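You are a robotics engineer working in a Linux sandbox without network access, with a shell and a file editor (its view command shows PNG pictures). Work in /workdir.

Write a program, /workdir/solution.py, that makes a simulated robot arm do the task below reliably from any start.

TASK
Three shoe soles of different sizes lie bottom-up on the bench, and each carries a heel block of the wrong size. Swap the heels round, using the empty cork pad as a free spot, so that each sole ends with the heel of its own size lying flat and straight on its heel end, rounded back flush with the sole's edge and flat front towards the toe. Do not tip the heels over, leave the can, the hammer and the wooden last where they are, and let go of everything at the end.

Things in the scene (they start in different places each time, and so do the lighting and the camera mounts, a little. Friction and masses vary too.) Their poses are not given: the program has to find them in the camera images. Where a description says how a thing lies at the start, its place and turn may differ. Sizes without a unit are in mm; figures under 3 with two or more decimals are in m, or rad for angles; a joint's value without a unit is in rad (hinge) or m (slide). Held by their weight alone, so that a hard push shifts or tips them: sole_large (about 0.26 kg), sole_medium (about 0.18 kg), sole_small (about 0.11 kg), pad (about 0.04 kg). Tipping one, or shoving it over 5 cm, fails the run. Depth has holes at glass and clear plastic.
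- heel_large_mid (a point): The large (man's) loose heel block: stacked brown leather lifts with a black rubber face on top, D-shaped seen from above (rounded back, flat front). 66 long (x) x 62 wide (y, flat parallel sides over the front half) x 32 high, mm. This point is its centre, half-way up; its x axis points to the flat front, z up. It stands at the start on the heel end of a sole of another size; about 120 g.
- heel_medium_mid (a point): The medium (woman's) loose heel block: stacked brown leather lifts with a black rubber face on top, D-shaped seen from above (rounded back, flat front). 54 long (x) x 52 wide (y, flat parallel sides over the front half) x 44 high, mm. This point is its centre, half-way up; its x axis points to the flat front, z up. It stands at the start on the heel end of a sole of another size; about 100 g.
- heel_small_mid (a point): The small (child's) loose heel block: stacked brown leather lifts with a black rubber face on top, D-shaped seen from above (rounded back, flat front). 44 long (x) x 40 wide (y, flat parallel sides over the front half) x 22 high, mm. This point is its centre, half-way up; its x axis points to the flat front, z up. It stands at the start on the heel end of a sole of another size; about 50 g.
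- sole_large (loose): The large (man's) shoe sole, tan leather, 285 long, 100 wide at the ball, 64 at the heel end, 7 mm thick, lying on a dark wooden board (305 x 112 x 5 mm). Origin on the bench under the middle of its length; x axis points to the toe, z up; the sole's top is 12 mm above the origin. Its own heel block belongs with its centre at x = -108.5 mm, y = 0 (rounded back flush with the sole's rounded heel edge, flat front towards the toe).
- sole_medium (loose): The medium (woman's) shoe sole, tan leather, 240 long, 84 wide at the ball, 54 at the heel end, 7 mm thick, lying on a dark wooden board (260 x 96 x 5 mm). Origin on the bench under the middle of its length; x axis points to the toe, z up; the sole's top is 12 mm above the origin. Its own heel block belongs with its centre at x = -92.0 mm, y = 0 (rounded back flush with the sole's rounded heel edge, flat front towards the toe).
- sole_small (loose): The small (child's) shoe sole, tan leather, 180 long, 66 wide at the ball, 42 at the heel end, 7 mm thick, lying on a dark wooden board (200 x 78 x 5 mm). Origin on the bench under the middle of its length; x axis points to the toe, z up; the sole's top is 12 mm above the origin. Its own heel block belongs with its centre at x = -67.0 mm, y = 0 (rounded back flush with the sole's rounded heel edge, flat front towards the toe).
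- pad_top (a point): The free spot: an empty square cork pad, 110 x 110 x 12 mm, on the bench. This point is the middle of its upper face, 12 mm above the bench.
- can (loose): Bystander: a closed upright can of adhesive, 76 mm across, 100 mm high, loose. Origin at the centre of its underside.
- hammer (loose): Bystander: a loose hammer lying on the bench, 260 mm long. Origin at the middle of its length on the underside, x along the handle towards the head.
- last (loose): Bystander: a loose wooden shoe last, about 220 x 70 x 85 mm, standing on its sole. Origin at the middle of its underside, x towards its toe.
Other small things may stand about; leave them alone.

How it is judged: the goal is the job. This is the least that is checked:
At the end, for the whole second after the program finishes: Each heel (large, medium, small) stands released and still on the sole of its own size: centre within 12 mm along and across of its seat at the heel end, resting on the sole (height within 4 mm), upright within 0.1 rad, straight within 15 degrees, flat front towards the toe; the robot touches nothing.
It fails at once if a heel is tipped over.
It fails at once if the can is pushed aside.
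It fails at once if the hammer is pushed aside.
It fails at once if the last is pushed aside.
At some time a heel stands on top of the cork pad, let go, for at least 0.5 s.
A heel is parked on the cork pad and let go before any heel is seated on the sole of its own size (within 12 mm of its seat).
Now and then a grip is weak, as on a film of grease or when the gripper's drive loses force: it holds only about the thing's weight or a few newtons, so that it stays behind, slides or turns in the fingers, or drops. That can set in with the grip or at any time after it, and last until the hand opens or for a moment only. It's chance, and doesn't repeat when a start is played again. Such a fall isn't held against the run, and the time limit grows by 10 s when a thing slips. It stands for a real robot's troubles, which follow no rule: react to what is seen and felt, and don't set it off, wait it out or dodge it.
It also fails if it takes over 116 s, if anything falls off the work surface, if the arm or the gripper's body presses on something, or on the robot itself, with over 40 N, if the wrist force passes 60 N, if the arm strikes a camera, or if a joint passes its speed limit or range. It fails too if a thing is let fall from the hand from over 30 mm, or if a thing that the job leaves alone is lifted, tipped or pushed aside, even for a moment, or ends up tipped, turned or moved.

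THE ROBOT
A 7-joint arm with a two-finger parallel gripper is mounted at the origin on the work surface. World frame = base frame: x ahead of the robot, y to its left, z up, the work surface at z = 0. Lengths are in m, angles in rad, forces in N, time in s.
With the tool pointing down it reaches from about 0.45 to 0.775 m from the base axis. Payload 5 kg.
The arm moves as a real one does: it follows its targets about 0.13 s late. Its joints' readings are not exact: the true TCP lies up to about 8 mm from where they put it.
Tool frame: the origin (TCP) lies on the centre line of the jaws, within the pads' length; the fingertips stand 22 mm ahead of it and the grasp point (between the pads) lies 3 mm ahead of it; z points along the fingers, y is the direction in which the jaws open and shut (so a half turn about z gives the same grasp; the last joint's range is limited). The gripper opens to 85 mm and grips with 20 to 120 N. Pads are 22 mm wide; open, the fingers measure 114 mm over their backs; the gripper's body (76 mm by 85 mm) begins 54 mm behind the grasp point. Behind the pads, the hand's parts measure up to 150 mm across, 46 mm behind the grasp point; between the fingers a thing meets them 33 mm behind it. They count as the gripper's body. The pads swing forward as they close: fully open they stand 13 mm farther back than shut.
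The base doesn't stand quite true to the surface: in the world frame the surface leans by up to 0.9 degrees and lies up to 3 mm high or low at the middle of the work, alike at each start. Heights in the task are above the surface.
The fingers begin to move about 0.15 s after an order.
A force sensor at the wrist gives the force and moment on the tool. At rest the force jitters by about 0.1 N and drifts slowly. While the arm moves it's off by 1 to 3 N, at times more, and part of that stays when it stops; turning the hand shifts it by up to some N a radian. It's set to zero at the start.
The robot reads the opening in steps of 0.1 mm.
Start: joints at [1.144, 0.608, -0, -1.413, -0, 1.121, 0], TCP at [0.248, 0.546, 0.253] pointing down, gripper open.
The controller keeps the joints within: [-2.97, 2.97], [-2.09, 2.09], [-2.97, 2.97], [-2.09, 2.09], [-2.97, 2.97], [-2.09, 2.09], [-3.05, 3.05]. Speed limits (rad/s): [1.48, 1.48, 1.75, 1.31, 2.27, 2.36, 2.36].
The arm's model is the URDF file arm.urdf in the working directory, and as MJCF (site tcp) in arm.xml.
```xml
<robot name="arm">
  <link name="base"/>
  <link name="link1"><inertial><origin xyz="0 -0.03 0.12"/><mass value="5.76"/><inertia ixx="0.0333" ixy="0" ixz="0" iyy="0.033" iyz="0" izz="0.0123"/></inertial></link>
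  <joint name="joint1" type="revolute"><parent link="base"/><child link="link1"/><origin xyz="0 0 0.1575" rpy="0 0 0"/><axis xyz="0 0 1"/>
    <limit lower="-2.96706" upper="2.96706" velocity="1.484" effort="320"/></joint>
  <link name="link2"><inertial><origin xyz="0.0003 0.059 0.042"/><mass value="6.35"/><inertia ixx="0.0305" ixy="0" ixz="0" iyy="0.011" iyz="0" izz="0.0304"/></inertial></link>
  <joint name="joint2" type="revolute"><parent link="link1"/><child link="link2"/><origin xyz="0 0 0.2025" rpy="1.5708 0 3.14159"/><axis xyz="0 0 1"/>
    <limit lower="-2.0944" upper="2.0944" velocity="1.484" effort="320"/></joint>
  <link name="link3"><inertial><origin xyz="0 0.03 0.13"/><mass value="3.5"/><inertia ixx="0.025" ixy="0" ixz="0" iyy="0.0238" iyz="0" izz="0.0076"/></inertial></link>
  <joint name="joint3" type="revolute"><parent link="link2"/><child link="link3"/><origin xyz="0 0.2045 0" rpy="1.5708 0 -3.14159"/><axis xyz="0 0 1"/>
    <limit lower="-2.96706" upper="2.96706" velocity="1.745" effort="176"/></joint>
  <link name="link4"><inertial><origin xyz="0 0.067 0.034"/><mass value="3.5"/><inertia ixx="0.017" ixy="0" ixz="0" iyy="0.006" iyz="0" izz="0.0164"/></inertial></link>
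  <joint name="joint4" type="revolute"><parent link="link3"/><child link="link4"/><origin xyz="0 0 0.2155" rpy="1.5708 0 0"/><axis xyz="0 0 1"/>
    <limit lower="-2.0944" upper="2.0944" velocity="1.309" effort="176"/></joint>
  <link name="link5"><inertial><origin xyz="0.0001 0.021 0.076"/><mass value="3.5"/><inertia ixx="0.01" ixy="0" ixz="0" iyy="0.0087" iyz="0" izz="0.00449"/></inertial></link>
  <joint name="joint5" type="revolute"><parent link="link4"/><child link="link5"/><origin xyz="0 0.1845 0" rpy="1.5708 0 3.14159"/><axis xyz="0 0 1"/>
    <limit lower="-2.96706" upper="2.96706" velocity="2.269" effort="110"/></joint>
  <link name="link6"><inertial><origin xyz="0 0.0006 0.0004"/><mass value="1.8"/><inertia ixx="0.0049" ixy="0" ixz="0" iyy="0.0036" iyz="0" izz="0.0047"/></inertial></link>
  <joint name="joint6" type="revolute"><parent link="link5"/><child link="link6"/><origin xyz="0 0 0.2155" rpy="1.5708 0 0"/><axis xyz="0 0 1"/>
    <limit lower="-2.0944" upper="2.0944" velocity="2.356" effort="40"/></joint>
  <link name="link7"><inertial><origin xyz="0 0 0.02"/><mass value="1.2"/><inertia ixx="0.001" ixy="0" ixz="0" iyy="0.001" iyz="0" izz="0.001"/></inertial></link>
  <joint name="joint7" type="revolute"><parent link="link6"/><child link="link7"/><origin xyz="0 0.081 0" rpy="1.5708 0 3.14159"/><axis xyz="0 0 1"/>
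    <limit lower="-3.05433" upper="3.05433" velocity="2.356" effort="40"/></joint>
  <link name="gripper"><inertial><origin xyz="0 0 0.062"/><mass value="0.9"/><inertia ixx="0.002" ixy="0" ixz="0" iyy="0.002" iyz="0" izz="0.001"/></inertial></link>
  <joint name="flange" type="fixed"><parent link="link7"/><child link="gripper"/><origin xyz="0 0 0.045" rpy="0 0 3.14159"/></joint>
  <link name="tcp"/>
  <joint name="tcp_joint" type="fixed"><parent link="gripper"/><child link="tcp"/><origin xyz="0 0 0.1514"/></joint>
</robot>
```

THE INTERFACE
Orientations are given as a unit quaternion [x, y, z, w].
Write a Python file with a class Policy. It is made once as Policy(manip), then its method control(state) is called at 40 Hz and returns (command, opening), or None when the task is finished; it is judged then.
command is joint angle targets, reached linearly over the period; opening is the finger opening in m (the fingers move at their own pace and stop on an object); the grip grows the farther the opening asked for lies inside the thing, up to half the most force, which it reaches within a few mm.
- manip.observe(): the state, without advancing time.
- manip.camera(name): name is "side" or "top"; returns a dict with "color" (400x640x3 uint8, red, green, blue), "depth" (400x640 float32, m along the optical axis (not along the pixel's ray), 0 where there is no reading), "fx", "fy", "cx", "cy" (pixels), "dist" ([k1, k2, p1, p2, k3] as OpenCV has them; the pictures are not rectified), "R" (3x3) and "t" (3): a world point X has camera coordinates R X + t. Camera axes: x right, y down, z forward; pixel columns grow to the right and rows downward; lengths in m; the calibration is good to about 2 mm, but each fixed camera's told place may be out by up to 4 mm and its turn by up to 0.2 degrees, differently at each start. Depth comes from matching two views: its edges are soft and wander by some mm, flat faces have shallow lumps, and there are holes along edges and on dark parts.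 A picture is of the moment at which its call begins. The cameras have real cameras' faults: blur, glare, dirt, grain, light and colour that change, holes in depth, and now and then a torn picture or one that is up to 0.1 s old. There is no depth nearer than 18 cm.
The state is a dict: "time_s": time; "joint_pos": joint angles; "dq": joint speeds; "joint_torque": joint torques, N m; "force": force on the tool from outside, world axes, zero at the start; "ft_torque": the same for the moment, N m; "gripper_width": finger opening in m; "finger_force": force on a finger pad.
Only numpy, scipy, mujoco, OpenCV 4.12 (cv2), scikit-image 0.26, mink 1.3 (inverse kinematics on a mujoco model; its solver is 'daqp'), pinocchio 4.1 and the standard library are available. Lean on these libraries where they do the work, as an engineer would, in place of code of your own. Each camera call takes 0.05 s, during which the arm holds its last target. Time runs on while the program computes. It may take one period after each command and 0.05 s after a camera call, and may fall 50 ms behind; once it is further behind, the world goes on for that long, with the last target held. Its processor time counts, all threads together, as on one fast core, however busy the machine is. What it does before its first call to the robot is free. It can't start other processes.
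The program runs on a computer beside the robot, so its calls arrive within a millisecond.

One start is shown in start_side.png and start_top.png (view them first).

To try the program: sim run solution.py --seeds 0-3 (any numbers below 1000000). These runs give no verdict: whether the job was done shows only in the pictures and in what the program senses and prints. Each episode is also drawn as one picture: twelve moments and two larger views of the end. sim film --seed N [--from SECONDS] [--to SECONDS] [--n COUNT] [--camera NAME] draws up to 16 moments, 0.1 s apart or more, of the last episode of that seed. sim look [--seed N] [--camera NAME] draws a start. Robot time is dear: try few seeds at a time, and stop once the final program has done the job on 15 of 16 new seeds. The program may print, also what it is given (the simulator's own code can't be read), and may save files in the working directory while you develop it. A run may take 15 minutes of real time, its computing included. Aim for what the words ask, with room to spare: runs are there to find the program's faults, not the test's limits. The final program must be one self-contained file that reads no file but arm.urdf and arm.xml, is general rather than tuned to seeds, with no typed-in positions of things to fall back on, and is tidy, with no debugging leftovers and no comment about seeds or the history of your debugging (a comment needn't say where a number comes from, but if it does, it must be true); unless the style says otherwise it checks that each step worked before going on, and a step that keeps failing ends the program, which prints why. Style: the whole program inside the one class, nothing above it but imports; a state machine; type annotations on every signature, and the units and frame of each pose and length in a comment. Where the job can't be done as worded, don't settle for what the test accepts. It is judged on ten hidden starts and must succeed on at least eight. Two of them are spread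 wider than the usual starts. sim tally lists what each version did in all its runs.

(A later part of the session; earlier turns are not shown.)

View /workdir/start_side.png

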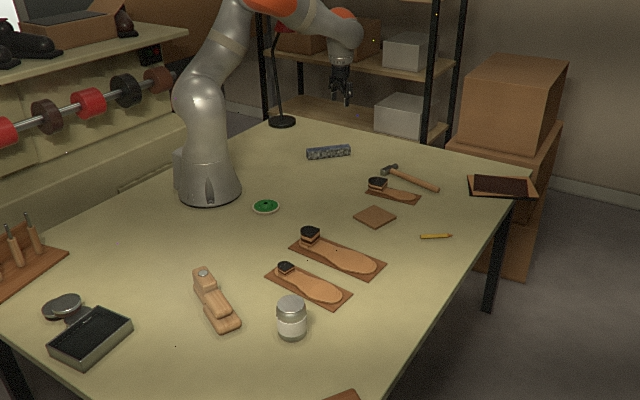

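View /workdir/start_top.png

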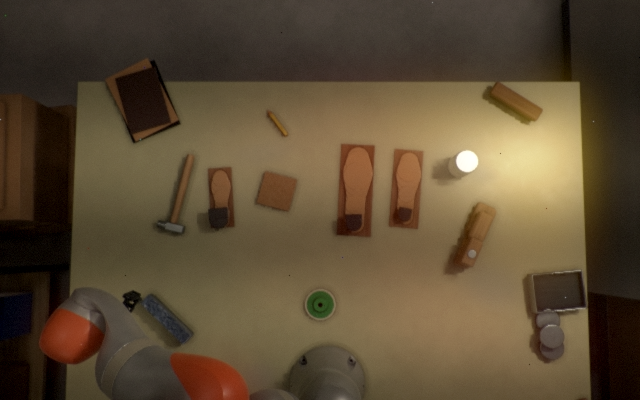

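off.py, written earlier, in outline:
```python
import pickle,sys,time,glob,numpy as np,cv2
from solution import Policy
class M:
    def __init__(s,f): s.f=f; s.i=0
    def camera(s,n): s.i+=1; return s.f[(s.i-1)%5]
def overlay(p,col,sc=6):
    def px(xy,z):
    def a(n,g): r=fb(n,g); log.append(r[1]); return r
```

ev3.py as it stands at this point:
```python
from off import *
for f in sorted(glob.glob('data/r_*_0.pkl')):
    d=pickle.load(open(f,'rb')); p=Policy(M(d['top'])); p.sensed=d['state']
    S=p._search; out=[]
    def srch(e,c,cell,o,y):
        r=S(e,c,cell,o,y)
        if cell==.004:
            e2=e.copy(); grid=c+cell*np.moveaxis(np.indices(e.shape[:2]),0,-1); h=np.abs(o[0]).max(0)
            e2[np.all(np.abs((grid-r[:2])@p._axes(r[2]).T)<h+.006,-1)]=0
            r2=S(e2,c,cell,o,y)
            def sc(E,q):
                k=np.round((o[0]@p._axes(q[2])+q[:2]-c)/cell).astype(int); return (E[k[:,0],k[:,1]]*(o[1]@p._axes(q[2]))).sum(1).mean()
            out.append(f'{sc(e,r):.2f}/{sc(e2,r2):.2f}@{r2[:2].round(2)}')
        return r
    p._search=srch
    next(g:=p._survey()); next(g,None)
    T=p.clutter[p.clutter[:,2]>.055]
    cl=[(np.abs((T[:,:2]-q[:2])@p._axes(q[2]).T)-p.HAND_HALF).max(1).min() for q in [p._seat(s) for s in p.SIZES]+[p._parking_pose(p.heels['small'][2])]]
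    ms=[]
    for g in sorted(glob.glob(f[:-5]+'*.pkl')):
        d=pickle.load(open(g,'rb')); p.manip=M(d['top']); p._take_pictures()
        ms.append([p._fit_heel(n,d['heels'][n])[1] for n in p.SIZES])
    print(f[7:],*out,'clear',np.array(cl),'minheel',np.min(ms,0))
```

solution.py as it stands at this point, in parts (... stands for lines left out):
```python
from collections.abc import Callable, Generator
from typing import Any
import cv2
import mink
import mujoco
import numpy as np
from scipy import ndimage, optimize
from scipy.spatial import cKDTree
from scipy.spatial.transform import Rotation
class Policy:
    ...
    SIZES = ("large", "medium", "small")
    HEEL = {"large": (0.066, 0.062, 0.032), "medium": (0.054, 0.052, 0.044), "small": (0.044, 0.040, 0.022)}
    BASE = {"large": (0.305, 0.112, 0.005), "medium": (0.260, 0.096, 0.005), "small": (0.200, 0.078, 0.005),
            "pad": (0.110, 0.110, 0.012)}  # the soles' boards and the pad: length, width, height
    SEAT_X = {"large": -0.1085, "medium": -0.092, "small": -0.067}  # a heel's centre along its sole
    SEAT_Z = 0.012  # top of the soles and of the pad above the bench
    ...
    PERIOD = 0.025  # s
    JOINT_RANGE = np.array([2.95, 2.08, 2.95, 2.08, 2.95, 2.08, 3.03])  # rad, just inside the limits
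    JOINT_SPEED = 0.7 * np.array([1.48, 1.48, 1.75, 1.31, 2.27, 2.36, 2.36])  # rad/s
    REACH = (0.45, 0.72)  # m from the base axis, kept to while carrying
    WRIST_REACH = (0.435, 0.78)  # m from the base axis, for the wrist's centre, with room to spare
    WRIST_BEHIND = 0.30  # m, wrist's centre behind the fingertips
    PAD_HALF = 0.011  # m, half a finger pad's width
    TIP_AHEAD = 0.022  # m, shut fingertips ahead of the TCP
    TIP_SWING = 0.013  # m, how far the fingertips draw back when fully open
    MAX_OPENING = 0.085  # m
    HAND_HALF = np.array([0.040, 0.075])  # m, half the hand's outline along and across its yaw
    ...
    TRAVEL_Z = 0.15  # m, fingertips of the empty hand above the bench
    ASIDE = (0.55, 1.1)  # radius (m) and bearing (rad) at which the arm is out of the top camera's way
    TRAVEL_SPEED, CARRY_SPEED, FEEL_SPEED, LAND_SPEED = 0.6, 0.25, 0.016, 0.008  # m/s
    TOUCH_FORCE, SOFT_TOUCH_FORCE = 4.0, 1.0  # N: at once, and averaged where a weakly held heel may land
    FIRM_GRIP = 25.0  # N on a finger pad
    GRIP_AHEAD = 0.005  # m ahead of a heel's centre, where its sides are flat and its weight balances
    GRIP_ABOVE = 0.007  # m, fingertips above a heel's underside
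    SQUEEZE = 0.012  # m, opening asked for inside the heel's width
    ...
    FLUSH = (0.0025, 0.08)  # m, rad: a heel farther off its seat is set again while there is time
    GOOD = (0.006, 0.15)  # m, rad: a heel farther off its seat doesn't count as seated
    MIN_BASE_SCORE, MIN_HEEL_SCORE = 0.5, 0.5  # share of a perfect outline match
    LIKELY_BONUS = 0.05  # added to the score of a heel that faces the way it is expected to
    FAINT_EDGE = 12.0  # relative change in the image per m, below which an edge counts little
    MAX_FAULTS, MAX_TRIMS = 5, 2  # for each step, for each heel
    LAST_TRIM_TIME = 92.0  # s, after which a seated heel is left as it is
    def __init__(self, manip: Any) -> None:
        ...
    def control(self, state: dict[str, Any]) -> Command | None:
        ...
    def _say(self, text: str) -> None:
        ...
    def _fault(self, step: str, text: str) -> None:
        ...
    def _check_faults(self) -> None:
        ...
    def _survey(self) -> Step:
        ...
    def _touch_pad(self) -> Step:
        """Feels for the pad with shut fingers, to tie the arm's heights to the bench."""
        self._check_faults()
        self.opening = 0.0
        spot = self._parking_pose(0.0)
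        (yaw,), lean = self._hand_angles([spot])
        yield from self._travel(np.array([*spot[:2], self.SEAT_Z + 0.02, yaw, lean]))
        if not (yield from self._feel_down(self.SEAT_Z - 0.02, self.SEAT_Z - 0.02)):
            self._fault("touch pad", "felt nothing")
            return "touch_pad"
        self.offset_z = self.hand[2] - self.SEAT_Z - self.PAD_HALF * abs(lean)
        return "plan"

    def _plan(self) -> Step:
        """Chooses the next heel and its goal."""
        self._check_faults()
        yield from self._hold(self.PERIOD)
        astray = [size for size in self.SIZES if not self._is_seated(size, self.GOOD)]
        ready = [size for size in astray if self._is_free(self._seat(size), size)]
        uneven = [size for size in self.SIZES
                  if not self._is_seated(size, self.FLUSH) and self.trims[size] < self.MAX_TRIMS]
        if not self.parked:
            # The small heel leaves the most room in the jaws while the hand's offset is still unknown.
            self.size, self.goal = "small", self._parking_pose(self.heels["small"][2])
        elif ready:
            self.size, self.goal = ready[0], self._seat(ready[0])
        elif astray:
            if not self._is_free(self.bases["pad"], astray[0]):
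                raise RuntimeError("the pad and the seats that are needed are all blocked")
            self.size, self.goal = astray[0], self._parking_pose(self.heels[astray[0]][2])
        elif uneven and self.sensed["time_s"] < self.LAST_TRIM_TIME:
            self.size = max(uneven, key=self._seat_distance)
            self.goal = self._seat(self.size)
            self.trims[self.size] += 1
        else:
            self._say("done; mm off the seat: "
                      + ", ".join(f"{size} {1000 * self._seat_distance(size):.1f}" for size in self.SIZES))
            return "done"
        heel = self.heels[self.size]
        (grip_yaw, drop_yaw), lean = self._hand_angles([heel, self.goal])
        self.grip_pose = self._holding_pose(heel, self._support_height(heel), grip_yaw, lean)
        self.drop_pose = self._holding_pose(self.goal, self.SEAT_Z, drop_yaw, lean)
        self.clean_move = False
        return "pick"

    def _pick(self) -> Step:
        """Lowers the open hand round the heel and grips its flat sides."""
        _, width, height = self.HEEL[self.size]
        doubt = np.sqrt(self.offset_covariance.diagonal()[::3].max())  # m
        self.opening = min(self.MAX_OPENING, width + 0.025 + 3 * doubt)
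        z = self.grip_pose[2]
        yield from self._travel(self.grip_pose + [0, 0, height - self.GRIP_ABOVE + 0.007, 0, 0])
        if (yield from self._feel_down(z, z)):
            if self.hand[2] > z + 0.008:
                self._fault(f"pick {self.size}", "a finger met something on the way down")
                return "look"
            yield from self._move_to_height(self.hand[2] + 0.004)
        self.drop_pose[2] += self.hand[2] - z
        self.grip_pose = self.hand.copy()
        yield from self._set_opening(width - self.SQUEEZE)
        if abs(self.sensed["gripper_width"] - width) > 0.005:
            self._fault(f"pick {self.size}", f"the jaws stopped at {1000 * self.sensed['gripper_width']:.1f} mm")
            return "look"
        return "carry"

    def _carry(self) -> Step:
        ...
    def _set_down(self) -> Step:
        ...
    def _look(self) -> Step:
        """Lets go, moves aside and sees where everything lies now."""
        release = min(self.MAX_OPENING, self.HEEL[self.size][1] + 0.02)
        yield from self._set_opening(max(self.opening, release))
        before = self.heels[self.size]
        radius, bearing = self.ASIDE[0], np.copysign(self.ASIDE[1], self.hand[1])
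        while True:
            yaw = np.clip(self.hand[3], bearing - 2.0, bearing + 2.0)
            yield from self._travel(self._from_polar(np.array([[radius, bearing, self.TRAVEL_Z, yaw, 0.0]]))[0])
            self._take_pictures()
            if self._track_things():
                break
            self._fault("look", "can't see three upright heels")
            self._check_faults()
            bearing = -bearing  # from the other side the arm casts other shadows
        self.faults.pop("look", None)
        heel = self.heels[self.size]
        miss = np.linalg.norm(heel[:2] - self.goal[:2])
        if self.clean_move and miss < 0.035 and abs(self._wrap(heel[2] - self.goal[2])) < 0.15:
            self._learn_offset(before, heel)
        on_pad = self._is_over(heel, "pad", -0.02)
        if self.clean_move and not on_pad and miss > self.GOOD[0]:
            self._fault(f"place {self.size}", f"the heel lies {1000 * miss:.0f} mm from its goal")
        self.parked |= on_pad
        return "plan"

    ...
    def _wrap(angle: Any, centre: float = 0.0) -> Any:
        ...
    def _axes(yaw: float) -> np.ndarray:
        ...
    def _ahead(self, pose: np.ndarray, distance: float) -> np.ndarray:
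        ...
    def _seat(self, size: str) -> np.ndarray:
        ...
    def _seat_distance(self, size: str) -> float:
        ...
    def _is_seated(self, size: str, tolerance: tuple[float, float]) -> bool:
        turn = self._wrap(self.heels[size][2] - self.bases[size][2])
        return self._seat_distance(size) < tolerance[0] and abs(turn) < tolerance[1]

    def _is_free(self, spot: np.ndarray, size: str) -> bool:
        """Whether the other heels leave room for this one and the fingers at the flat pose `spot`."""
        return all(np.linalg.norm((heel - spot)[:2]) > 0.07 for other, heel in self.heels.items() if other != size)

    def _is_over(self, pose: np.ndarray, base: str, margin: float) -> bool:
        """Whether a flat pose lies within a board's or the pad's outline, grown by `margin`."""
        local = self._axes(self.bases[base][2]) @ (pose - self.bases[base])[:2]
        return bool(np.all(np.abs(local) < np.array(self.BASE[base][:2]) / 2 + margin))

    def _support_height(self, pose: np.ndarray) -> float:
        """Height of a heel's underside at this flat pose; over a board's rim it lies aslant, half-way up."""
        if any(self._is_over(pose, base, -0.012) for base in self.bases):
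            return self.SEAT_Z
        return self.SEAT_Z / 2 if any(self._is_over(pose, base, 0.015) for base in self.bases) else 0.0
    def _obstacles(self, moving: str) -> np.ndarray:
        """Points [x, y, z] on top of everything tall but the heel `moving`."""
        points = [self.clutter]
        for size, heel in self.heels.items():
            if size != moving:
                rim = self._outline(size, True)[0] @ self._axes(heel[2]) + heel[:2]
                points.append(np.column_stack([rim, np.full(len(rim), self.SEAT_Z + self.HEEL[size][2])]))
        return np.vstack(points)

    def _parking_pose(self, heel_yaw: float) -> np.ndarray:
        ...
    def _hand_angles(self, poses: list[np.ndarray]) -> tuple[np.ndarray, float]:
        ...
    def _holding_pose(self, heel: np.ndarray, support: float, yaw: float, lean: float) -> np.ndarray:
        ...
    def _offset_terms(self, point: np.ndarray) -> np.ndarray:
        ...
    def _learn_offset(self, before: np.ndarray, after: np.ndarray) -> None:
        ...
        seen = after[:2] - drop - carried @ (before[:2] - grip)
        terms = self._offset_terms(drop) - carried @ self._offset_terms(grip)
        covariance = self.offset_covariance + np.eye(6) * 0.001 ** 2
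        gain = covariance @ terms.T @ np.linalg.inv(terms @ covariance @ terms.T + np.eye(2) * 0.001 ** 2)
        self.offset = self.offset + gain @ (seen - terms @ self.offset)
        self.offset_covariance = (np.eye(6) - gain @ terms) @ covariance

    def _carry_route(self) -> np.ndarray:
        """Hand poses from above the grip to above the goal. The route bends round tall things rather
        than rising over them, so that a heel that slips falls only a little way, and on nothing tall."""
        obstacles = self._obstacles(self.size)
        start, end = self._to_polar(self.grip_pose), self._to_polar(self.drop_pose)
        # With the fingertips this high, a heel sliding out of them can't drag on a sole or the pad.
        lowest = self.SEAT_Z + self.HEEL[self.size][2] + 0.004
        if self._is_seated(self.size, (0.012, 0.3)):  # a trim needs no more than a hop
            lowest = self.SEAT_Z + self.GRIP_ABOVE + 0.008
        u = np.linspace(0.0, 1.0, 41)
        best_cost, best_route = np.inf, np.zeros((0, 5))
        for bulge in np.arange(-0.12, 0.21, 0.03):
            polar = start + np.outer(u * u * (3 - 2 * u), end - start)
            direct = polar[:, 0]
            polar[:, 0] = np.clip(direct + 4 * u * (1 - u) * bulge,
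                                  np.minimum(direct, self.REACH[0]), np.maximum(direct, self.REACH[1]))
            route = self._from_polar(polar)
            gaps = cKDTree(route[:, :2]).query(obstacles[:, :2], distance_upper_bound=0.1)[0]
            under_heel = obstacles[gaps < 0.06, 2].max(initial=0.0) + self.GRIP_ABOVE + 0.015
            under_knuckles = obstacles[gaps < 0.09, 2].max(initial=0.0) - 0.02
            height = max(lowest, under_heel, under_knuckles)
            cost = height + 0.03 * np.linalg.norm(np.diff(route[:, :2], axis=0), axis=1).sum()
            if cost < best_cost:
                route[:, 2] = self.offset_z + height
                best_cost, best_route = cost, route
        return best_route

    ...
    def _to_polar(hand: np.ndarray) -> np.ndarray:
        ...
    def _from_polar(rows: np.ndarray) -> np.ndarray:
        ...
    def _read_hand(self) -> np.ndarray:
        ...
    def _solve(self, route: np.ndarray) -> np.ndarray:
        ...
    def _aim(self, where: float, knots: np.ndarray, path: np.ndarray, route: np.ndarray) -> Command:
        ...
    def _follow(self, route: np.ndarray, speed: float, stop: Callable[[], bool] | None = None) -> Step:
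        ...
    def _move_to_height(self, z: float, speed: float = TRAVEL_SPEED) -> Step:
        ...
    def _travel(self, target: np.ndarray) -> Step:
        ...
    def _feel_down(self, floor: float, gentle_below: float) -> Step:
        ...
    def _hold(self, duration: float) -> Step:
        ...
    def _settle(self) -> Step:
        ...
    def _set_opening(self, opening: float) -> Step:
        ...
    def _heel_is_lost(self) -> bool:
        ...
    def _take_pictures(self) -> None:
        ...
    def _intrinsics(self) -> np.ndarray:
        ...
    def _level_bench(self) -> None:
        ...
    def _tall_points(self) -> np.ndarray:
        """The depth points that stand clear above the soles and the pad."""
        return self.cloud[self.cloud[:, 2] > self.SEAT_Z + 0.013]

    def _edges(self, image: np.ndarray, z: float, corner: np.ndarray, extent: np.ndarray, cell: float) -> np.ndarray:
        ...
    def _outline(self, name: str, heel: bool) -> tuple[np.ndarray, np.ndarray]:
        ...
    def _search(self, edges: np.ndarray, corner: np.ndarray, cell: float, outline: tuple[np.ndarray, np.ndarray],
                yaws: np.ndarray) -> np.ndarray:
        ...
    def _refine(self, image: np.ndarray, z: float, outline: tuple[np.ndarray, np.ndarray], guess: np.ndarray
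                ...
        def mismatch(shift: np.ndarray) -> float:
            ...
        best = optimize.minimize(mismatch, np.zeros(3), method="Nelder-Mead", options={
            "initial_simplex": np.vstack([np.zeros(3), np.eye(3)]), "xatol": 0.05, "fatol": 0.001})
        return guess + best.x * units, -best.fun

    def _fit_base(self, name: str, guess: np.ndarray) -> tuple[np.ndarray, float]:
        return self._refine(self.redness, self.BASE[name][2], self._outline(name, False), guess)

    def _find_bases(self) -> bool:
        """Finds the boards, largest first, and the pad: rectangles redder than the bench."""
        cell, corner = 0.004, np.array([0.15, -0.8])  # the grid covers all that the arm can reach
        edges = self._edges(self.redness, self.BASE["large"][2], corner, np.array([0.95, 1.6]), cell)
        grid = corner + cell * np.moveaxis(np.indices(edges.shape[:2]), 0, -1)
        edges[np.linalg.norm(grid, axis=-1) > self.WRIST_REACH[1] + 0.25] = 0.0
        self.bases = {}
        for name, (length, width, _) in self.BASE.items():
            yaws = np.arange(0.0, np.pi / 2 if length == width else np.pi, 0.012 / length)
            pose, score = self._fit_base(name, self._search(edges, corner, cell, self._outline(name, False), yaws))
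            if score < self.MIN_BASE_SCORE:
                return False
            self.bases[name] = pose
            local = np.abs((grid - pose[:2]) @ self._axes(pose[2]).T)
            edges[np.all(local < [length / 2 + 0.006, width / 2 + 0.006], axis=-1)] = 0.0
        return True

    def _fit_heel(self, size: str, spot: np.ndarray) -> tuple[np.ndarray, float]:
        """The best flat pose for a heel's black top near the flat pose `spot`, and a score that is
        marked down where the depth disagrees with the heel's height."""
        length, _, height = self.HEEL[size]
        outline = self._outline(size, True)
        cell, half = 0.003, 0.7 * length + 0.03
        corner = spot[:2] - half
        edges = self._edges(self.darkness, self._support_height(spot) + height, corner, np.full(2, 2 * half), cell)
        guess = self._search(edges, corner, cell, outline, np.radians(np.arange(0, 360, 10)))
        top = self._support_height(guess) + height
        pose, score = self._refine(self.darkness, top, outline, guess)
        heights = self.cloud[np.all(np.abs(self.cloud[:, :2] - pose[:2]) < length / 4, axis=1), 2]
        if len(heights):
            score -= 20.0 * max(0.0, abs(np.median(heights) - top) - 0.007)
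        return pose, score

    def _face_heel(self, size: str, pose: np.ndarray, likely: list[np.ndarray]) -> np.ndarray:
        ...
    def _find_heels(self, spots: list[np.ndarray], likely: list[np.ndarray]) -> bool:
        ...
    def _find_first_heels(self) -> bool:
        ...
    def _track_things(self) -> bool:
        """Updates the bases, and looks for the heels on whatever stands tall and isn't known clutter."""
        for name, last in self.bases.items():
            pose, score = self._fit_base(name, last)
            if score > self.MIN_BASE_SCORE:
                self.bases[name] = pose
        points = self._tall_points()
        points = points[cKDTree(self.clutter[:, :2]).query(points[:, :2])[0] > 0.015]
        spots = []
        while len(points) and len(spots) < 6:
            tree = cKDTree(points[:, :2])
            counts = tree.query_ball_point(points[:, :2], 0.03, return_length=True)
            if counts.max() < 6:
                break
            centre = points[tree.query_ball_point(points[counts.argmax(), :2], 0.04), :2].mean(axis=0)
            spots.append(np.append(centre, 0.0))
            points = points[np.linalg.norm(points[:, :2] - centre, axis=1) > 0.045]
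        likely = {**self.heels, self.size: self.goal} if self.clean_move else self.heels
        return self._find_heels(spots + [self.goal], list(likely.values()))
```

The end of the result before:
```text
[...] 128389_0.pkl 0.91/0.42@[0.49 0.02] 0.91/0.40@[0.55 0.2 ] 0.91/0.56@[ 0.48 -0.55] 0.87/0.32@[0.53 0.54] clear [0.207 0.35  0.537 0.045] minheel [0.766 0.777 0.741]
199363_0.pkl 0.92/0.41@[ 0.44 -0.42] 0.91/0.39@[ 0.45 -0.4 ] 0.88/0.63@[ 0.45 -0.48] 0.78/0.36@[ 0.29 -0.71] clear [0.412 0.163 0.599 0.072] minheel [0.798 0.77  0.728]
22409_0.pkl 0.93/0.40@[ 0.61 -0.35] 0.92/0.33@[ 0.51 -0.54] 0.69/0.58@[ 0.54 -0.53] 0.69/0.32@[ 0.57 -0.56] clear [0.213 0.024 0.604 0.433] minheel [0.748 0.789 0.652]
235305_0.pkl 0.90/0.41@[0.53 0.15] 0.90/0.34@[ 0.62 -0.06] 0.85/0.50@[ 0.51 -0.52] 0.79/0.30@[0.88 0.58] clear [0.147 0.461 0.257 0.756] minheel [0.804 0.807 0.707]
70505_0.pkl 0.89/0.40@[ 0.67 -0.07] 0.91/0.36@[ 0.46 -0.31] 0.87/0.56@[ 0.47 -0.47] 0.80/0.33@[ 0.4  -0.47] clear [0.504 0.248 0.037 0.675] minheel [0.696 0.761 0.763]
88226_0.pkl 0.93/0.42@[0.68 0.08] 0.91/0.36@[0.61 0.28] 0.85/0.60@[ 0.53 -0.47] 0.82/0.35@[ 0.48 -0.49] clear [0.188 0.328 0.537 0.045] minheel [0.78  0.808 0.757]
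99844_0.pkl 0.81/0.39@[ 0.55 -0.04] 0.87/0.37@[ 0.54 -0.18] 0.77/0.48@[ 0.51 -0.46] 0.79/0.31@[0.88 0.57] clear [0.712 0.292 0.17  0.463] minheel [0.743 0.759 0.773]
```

```bash
cd /workdir; cat > ed.py <<'E'
s=open('solution.py').read()
def R(a,b):
    global s
    assert s.count(a)==1,(a,s.count(a)); s=s.replace(a,b)
a=s.index("    def _find_bases"); b=s.index("    def _fit_heel")
s=s[:a]+'''    def _height_at(self, pose: np.ndarray, radius: float) -> float | None:
        """The median height of the depth points within `radius` of a flat pose, if there are any."""
        heights = self.cloud[np.linalg.norm(self.cloud[:, :2] - pose[:2], axis=1) < radius, 2]
        return float(np.median(heights)) if len(heights) else None

    def _find_bases(self) -> bool:
        """Finds the boards, largest first, and the pad: low rectangles that are redder than the bench."""
        cell, corner = 0.004, np.array([0.15, -0.8])  # the grid covers all that the arm can reach
        edges = self._edges(self.redness, self.BASE["large"][2], corner, np.array([0.95, 1.6]), cell)
        grid = corner + cell * np.moveaxis(np.indices(edges.shape[:2]), 0, -1)
        edges[np.linalg.norm(grid, axis=-1) > self.WRIST_REACH[1] + 0.25] = 0.0
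        edges[np.abs(np.arctan2(grid[..., 1], grid[..., 0])) > self.ASIDE[1]] = 0.0
        self.bases = {}
        for name, (length, width, _) in self.BASE.items():
            yaws = np.arange(0.0, np.pi / 2 if length == width else np.pi, 0.012 / length)
            for _ in range(3):
                pose, score = self._fit_base(name, self._search(edges, corner, cell, self._outline(name, False), yaws))
                local = np.abs((grid - pose[:2]) @ self._axes(pose[2]).T)
                edges[np.all(local < [length / 2 + 0.006, width / 2 + 0.006], axis=-1)] = 0.0
                height = self._height_at(pose, 0.03)
                if score > self.MIN_BASE_SCORE and (height is None or height < self.SEAT_Z + 0.018):
                    self.bases[name] = pose
                    break
            else:
                return False
        return True

'''+s[b:]
R('''        heights = self.cloud[np.all(np.abs(self.cloud[:, :2] - pose[:2]) < length / 4, axis=1), 2]
        if len(heights):
            score -= 20.0 * max(0.0, abs(np.median(heights) - top) - 0.007)
''','''        seen_top = self._height_at(pose, 0.28 * length)
        if seen_top is not None:
            score -= 20.0 * max(0.0, abs(seen_top - top) - 0.007)
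''')
open('solution.py','w').write(s)
E
python ed.py; cat > inj.py <<'E'

_Dev=Policy
class Policy(_Dev):
    def _carry(s):
        s.done=getattr(s,'done',set())
        rng=np.random.default_rng(int(s.tag)+len(s.done))
        skip=s.SIZES[int(s.tag)%3]
        if s.size in s.done or s.size==skip: return (yield from super()._carry())
        s.done.add(s.size)
        route=s._carry_route()
        yield from s._move_to_height(route[0,2],.25)
        route=route[:rng.integers(12,29)].copy(); route[:,3]+=np.linspace(0,rng.uniform(-.8,.8),len(route))
        yield from s._follow(route,.25); yield from s._settle()
        yield from s._move_to_height(s.offset_z+.028,.05); yield from s._settle()
        s._say(f'INJECT drop {s.size} at {s.hand[:2]*1000}')
        return 'look'
E
cat solution.py devtail.py inj.py > dev_inj.py; time sim run dev_inj.py --seeds 9-12
```

```text
seed 9: ran (29.21 s, 2.63 s of it while the program computed)
  peaks (forces smoothed over 0.04 s; joint_speed as a share of its limit): {'wrist_N': 21.39, 'joint_speed': 0.7}
  printed:
    tag 191236
    {'large': [[604.0, -218.0], 4], 'medium': [[527.0, -7.0], 6], 'small': [[599.0, 351.0], -7], 'pad': [[545.0, 176.0], 24]} {'medium': ['large'], 'small': ['medium'], 'large': ['small']}
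    [ 11.6 s] INJECT drop small at [494.7  57.7]
    [ 14.4 s]   small miss [-194.1  104.8] -90.0deg off [0. 0. 0. 0. 0. 0.] oz 15.0 lean 0 basemove 0.4 
    [ 14.4 s] look: can't see three upright heels
    [ 17.7 s]   small miss [-194.1  104.8] -90.0deg off [0. 0. 0. 0. 0. 0.] oz 15.0 lean 0 basemove 0.6 
    [ 17.7 s] look: can't see three upright heels
    [ 20.9 s]   small miss [-194.1  104.8] -90.0deg off [0. 0. 0. 0. 0. 0.] oz 15.0 lean 0 basemove 0.8 
    [ 20.9 s] look: can't see three upright heels
    [ 24.2 s]   small miss [-194.1  104.8] -90.0deg off [0. 0. 0. 0. 0. 0.] oz 15.0 lean 0 basemove 0.7 
    [ 24.2 s] look: can't see three upright heels
    [ 27.4 s]   small miss [-194.1  104.8] -90.0deg off [0. 0. 0. 0. 0. 0.] oz 15.0 lean 0 basemove 0.7 
    [ 27.4 s] look: can't see three upright heels
    [ 27.4 s] giving up: 'look' failed 5 times
seed 10: ran (65.87 s, 3.32 s of it while the program computed)
  peaks (forces smoothed over 0.04 s; joint_speed as a share of its limit): {'wrist_N': 22.81, 'joint_speed': 0.7}
  printed:
    tag 169614
    {'large': [[511.0, -149.0], -5], 'medium': [[666.0, 10.0], 5], 'small': [[522.0, -362.0], -2], 'pad': [[609.0, 286.0], 84]} {'small': ['medium'], 'medium': ['large'], 'large': ['small']}
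    [ 12.0 s] INJECT drop small at [614.  204.9]
    [ 14.7 s]   small miss [-274.5   75.9] -90.0deg off [0. 0. 0. 0. 0. 0.] oz 1.5 lean 0 basemove 1.8 
    [ 14.7 s] look: can't see three upright heels
    [ 17.9 s]   small miss [-274.5   75.9] -90.0deg off [0. 0. 0. 0. 0. 0.] oz 1.5 lean 0 basemove 2.0 
    [ 17.9 s] look: can't see three upright heels
    [ 21.1 s]   small miss [-274.5   75.9] -90.0deg off [0. 0. 0. 0. 0. 0.] oz 1.5 lean 0 basemove 1.8 
    [ 21.1 s] look: can't see three upright heels
    [ 24.3 s]   small miss [158.6 113.9] -50.2deg off [0. 0. 0. 0. 0. 0.] oz 1.5 lean 0 basemove 1.9 
    [ 30.5 s] pick small: the jaws stopped at 28.8 mm
    [ 32.8 s]   small miss [-203.8   71.9] -56.7deg off [0. 0. 0. 0. 0. 0.] oz 1.5 lean 0 basemove 5.1 
    [ 38.5 s] pick small: the jaws stopped at 28.0 mm
    [ 41.0 s]   small miss [-125.4  174.2] -75.1deg off [0. 0. 0. 0. 0. 0.] oz 1.5 lean 0 basemove 0.1 
    [ 45.8 s] pick small: the jaws stopped at 28.0 mm
    [ 48.3 s]   small miss [-75.4 199.3] -66.5deg off [0. 0. 0. 0. 0. 0.] oz 1.5 lean 0 basemove 0.2 
    [ 53.2 s] pick small: the jaws stopped at 28.1 mm
    [ 55.7 s]   small miss [  4.  161.1] 51.6deg off [0. 0. 0. 0. 0. 0.] oz 1.5 lean 0 basemove 0.2 
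    [ 61.6 s] pick small: the jaws stopped at 28.8 mm
    [ 64.0 s]   small miss [-95.3 134.1] 74.5deg off [0. 0. 0. 0. 0. 0.] oz 1.5 lean 0 basemove 0.3 
    [ 64.0 s] giving up: 'pick small' failed 5 times
seed 11: ran (82.31 s, 2.81 s of it while the program computed)
  peaks (forces smoothed over 0.04 s; joint_speed as a share of its limit): {'wrist_N': 22.3, 'joint_speed': 0.7}
  printed:
    tag 234818
    {'large': [[633.0, 55.0], -6], 'medium': [[438.0, -342.0], -5], 'small': [[675.0, -92.0], 0], 'pad': [[649.0, 209.0], 66]} {'medium': ['large'], 'small': ['medium'], 'large': ['small']}
    [ 18.4 s]   small miss [5.6 8.2] 1.6deg off [0. 0. 0. 0. 0. 0.] oz 16.2 lean 0 basemove 0.4 land 3.7 w 38.2 ff 61 carryz 38
    [ 27.8 s] INJECT drop medium at [ 447.6 -179.7]
    [ 30.4 s]   medium miss [ 81.2 171.9] 22.5deg off [-7.1 -1.1 -3.6  1.2  0.2  0.6] oz 16.2 lean 0 basemove 0.5 land 3.7 w 38.2 ff 61 carryz 38
    [ 38.2 s] INJECT drop large at [582.4  -2.4]
    [ 41.0 s]   large miss [ 48.8 -67.7] -22.3deg off [-7.1 -1.1 -3.6  1.2  0.2  0.6] oz 16.2 lean 0 basemove 0.6 land 3.7 w 38.2 ff 61 carryz 38
    [ 50.5 s] the large heel landed 6 mm early
    [ 53.2 s]   large miss [-1.3  1.7] 0.1deg off [-7.1 -1.1 -3.6  1.2  0.2  0.6] oz 16.2 lean 0 basemove 0.6 land 6.3 w 62.9 ff 64 carryz 48
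    [ 67.8 s]   medium miss [ 0.5 -0.1] 2.0deg off [-7.1 -1.1 -3.6  1.2  0.2  0.6] oz 16.2 lean 0 basemove 0.6 land 0.2 w 51.5 ff 63 carryz 60
    [ 80.5 s]   small miss [-1.2  0.1] 1.4deg off [-6.6 -2.1 -4.9  1.8  1.   2.5] oz 16.2 lean 0 basemove 0.3 land -0.4 w 38.5 ff 61 carryz 38
    [ 81.0 s] done; mm off the seat: large 2.3, medium 0.7, small 1.0
seed 12: ran (92.92 s, 3.37 s of it while the program computed)
  peaks (forces smoothed over 0.04 s; joint_speed as a share of its limit): {'wrist_N': 23.81, 'joint_speed': 0.7}
  printed:
    tag 10532
    {'large': [[591.0, 176.0], -5], 'medium': [[502.0, -163.0], -5], 'small': [[573.0, 381.0], 0], 'pad': [[675.0, -25.0], 79]} {'large': ['small'], 'small': ['medium'], 'medium': ['large']}
    [ 18.1 s]   small miss [7.7 4.3] -0.8deg off [0. 0. 0. 0. 0. 0.] oz 4.6 lean 0 basemove 0.6 land 2.4 w 38.5 ff 61 carryz 38
    [ 27.7 s] INJECT drop medium at [464.   23.8]
    [ 30.6 s]   medium miss [ 33.4 191.7] -13.5deg off [-3.9  0.9  1.   3.5  0.5 -0.3] oz 4.6 lean 0 basemove 0.4 land 2.4 w 38.5 ff 61 carryz 38
    [ 38.0 s] INJECT drop large at [510. 267.]
    [ 40.4 s]   large miss [11.3 87.7] 27.9deg off [-3.9  0.9  1.   3.5  0.5 -0.3] oz 4.6 lean 0 basemove 0.7 land 2.4 w 38.5 ff 61 carryz 38
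    [ 52.7 s]   large miss [-0.4  0.9] 0.5deg off [-3.9  0.9  1.   3.5  0.5 -0.3] oz 4.6 lean 0 basemove 0.5 land 0.3 w 61.5 ff 65 carryz 48
    [ 67.3 s]   medium miss [0.6 3.3] 1.9deg off [-3.7 -0.2  0.8  4.  -0.3  1.2] oz 4.6 lean 0 basemove 0.3 land 0.6 w 51.4 ff 63 carryz 60
    [ 79.6 s]   small miss [-0.8 -0.8] -0.4deg off [-3.4 -2.7 -0.   5.2 -4.7 -5.3] oz 4.6 lean 0 basemove 0.6 land -0.0 w 38.6 ff 60 carryz 38
    [ 91.1 s]   medium miss [0.8 0.5] -2.1deg off [-3.7 -2.  -1.3  5.1 -4.3 -6.5] oz 4.6 lean 0 basemove 0.4 land 0.6 w 51.4 ff 63 carryz 27
    [ 91.6 s] done; mm off the seat: large 1.0, medium 1.0, small 1.2
seed 9 drawn, picture: /workdir/pics/film_23_9.png
seed 10 drawn, picture: /workdir/pics/film_23_10.png
seed 11 drawn, picture: /workdir/pics/film_23_11.png
seed 12 drawn, picture: /workdir/pics/film_23_12.png
4 run

real	2m9.626s
user	0m0.024s
sys	0m0.017s
```

```bash
cd /workdir; cat > v3.py <<'E'
from off import *
rows=[]
for tag,ks in (('191236',[1]),('169614',[1,4,5,6]),('234818',[3])):
    d=pickle.load(open(f'data/r_{tag}_0.pkl','rb')); p=Policy(M(d['top'])); p._take_pictures(); p._level_bench()
    for k in ks:
        d=pickle.load(open(f'data/r_{tag}_{k}.pkl','rb')); p.manip=M(d['top']); p._take_pictures(); p.heels=d['heels'];p.bases=d['bases']
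        c=p.camera; im=cv2.resize(d['top'][0]['color'][...,::-1],None,fx=3,fy=3,interpolation=cv2.INTER_CUBIC); im=cv2.convertScaleAbs(im,alpha=1.4)
        def px(X): return (cv2.projectPoints(X@p.bench_rotation.T+p.bench_origin,cv2.Rodrigues(c['R'])[0],c['t'],p._intrinsics(),c['dist'])[0][:,0]*3+1).astype(int)
        sup=np.array([.012*any(p._is_over(q,b,.003) for b in p.bases) for q in p.cloud])
        for u in px(p.cloud[p.cloud[:,2]-sup>.011]): cv2.circle(im,tuple(u),1,(0,0,255),-1)
        for n,h in p.heels.items():
            o=p._outline(n,True)[0]@p._axes(h[2])+h[:2]
            for u in px(np.c_[o,np.full(len(o),p._support_height(h)+p.HEEL[n][2])]): im[u[1],u[0]]=(0,255,0)
        print(tag,k,p.heels['small'],p._fit_heel('small',p.heels['small']))
        rows.append(im[330:900,500:1450])
cv2.imwrite('t.png',np.vstack([np.hstack(rows[i:i+2]) for i in range(0,6,2)]))
E
python v3.py
```

View /workdir/t.png

```text
191236 1 [ 0.436 -0.016 -0.019] (array([ 0.413, -0.052,  5.787]), np.float64(0.074360924538177))
169614 1 [0.573 0.003 0.142] (array([ 0.549, -0.035,  5.893]), np.float64(-0.03556328183892232))
169614 4 [0.474 0.427 0.838] (array([0.474, 0.427, 0.844]), np.float64(0.6421402500042033))
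169614 5 [0.507 0.473 4.561] (array([0.507, 0.473, 4.557]), np.float64(0.6543080107142419))
169614 6 [0.509 0.472 4.82 ] (array([0.508, 0.472, 4.813]), np.float64(0.5672877306066574))
234818 3 [0.641 0.216 1.393] (array([0.642, 0.216, 1.401]), np.float64(0.7840740584064132))
```

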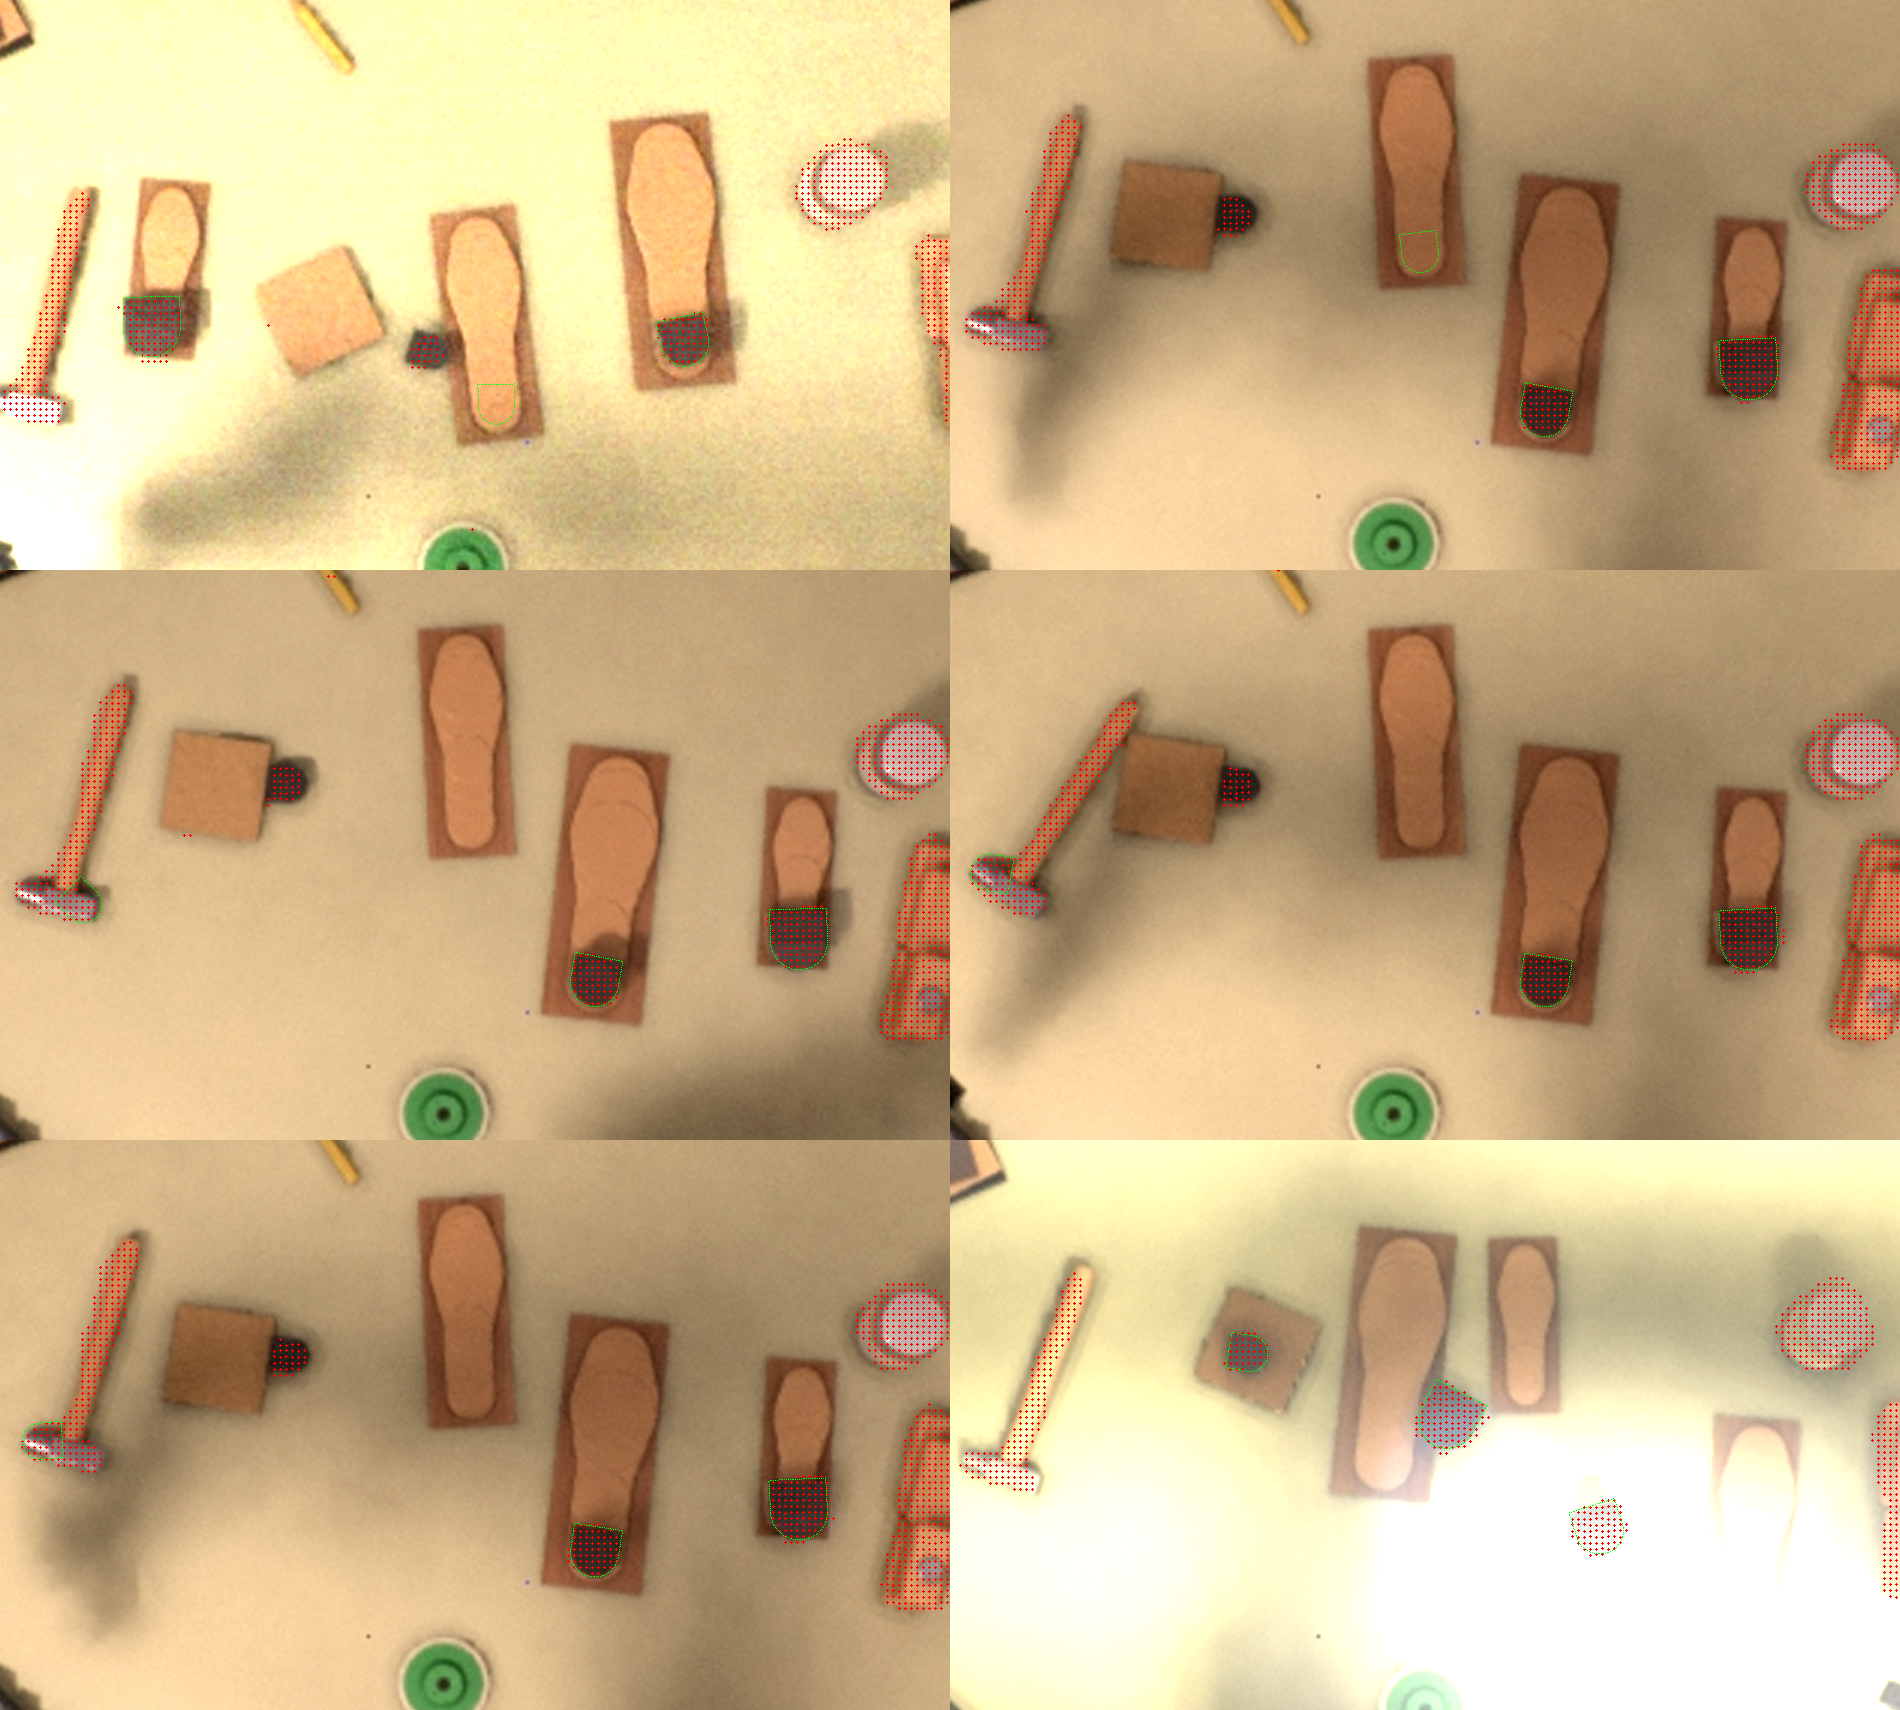

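```bash
cd /workdir; cat > ed.py <<'E'
s=open('solution.py').read()
def R(a,b):
    global s
    assert s.count(a)==1,(a,s.count(a)); s=s.replace(a,b)
R('''        """The depth points that stand clear above the soles and the pad."""
        return self.cloud[self.cloud[:, 2] > self.SEAT_Z + 0.013]
''','''        """The depth points that stand clear above the bench, sole or pad beneath them, less lone specks."""
        on_base = np.any([self._is_over(self.cloud, base, 0.003) for base in self.bases], axis=0)
        points = self.cloud[self.cloud[:, 2] > self.SEAT_Z * on_base + 0.011]
        return points[cKDTree(points[:, :2]).query_ball_point(points[:, :2], 0.014, return_length=True) >= 5]
''')
R('''base: str, margin: float) -> bool:
        """Whether a flat pose lies within a board's or the pad's outline, grown by `margin`."""
        local = self._axes(self.bases[base][2]) @ (pose - self.bases[base])[:2]
        return bool(np.all(np.abs(local) < np.array(self.BASE[base][:2]) / 2 + margin))
''','''base: str, margin: float) -> np.ndarray:
        """Whether each place [x, y, ...] lies within a board's or the pad's outline, grown by `margin`."""
        local = (places[..., :2] - self.bases[base][:2]) @ self._axes(self.bases[base][2]).T
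        return np.all(np.abs(local) < np.array(self.BASE[base][:2]) / 2 + margin, axis=-1)
''')
R("def _is_over(self, pose:","def _is_over(self, places:")
R('on_pad = self._is_over(heel, "pad", -0.02)','on_pad = bool(self._is_over(heel, "pad", -0.02))')
R("        points = [self.clutter]\n","        points = [self.clutter[self.clutter[:, 2] > 0.016]]\n")
R("query(points[:, :2])[0] > 0.015]","query(points[:, :2])[0] > 0.01]")
R('''        marked down where the depth disagrees with the heel's height."""''','''        marked down where the depth disagrees with the heel's height, and nil on known clutter."""''')
R('''        seen_top = self._height_at''','''        if np.count_nonzero(np.linalg.norm(self.clutter[:, :2] - pose[:2], axis=1) < 0.018) > 5:
            return pose, 0.0
        seen_top = self._height_at''')
R("self.SEAT_Z + 0.02, yaw, lean","self.SEAT_Z + 0.032, yaw, lean")
R('''        self.drop_pose = self._holding_pose(self.goal, self.SEAT_Z, drop_yaw, lean)
''','''        self.drop_pose = self._holding_pose(self.goal, self.SEAT_Z, drop_yaw, lean)
        # A heel that fell beside a sole or the pad is gripped higher up, so that the fingers pass over them.
        fingers = heel[:2] + np.outer([1, -1], self._axes(heel[2])[1]) * (self.HEEL[self.size][1] / 2 + 0.012)
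        if any(self._is_over(fingers, base, 0.008).any() for base in self.bases):
            higher = max(0.0, self.SEAT_Z + 0.002 - self._support_height(heel) - self.GRIP_ABOVE)
            self.grip_pose[2] += higher
            self.drop_pose[2] += higher
''')
R('''        yield from self._travel(self.grip_pose + [0, 0, height - self.GRIP_ABOVE + 0.007, 0, 0])
''','''        above = self.grip_pose.copy()
        above[2] = max(z + height, self.offset_z + self._clear_height(above[None], self._obstacles(self.size)))
        yield from self._travel(above)
''')
R('''            gaps = cKDTree(route[:, :2]).query(obstacles[:, :2], distance_upper_bound=0.1)[0]
            under_heel = obstacles[gaps < 0.06, 2].max(initial=0.0) + self.GRIP_ABOVE + 0.015
            under_knuckles = obstacles[gaps < 0.09, 2].max(initial=0.0) - 0.02
            height = max(lowest, under_heel, under_knuckles)
''','''            height = max(lowest, self._clear_height(route, obstacles))
''')
R('''    def _carry_route(''','''    def _clear_height(self, route: np.ndarray, obstacles: np.ndarray) -> float:
        """The fingertips' height above the bench at which hand and heel clear the obstacles along a route."""
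        gaps = cKDTree(route[:, :2]).query(obstacles[:, :2], distance_upper_bound=0.1)[0]
        for_fingers = obstacles[gaps < 0.06, 2].max(initial=0.0) + self.GRIP_ABOVE + 0.015
        for_knuckles = obstacles[gaps < 0.09, 2].max(initial=0.0) - 0.02
        return max(for_fingers, for_knuckles)

    def _carry_route(''')
open('solution.py','w').write(s)
E
python ed.py; cat > ev4.py <<'E'
from off import *
for f in sorted(glob.glob('data/r_*_0.pkl')):
    d=pickle.load(open(f,'rb')); p=Policy(M(d['top'])); p.sensed=d['state']
    next(g:=p._survey()); next(g,None); o=[]
    bs=[p._fit_base(n,q)[1] for n,q in p.bases.items()]; ms=[[p._fit_heel(n,p.heels[n])[1] for n in p.SIZES]]
    for g in sorted(glob.glob(f[:-5]+'*.pkl'),key=lambda f:int(f.split('_')[-1][:-4]))[1:]:
        d=pickle.load(open(g,'rb')); p.manip=M(d['top']); p._take_pictures(); p.goal=d['goal']; ok=p._track_things()
        e=max(np.linalg.norm((p.heels[n]-d['heels'][n])[:2]) for n in p.SIZES); a=max(abs(p._wrap(p.heels[n][2]-d['heels'][n][2])) for n in p.SIZES)
        if not ok or e>.003 or a>.1: o.append((g[-6:],ok,p.heels['small'],round(a,2)))
        ms.append([p._fit_heel(n,p.heels[n])[1] for n in p.SIZES])
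    print(f[7:],np.array(bs),np.min(ms,0),o[:2])
E
OMP_NUM_THREADS=1 python ev4.py
```

```text
102040_0.pkl [0.893 0.872 0.792 0.877] [0.822 0.814 0.781] []
10532_0.pkl [0.852 0.84  0.765 0.881] [0.817 0.762 0.786] []
113742_0.pkl [0.866 0.845 0.821 0.86 ] [0.827 0.819 0.771] []
128389_0.pkl [0.836 0.845 0.818 0.876] [0.766 0.777 0.739] []
169614_0.pkl [0.871 0.842 0.771 0.85 ] [0.8   0.808 0.715] [('_1.pkl', True, array([0.612, 0.207, 1.565]), np.float64(1.42)), ('_2.pkl', True, array([0.613, 0.206, 1.535]), np.float64(1.39))]
191236_0.pkl [0.868 0.859 0.726 0.822] [0.754 0.82  0.763] [('_1.pkl', True, array([0.497, 0.058, 1.254]), np.float64(1.27)), ('_2.pkl', True, array([0.498, 0.058, 1.273]), np.float64(1.29))]
199363_0.pkl [0.869 0.853 0.829 0.842] [0.798 0.769 0.728] []
22409_0.pkl [0.881 0.838 0.743 0.735] [0.745 0.782 0.653] []
234818_0.pkl [0.889 0.858 0.794 0.795] [0.728 0.77  0.757] []
235305_0.pkl [0.873 0.864 0.769 0.869] [0.806 0.811 0.706] [('_3.pkl', True, array([0.462, 0.405, 8.092]), np.float64(1.58))]
70505_0.pkl [0.868 0.868 0.824 0.864] [0.698 0.761 0.763] []
88226_0.pkl [0.848 0.823 0.802 0.846] [0.781 0.808 0.755] []
99844_0.pkl [0.883 0.862 0.759 0.846] [0.745 0.761 0.772] []
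```

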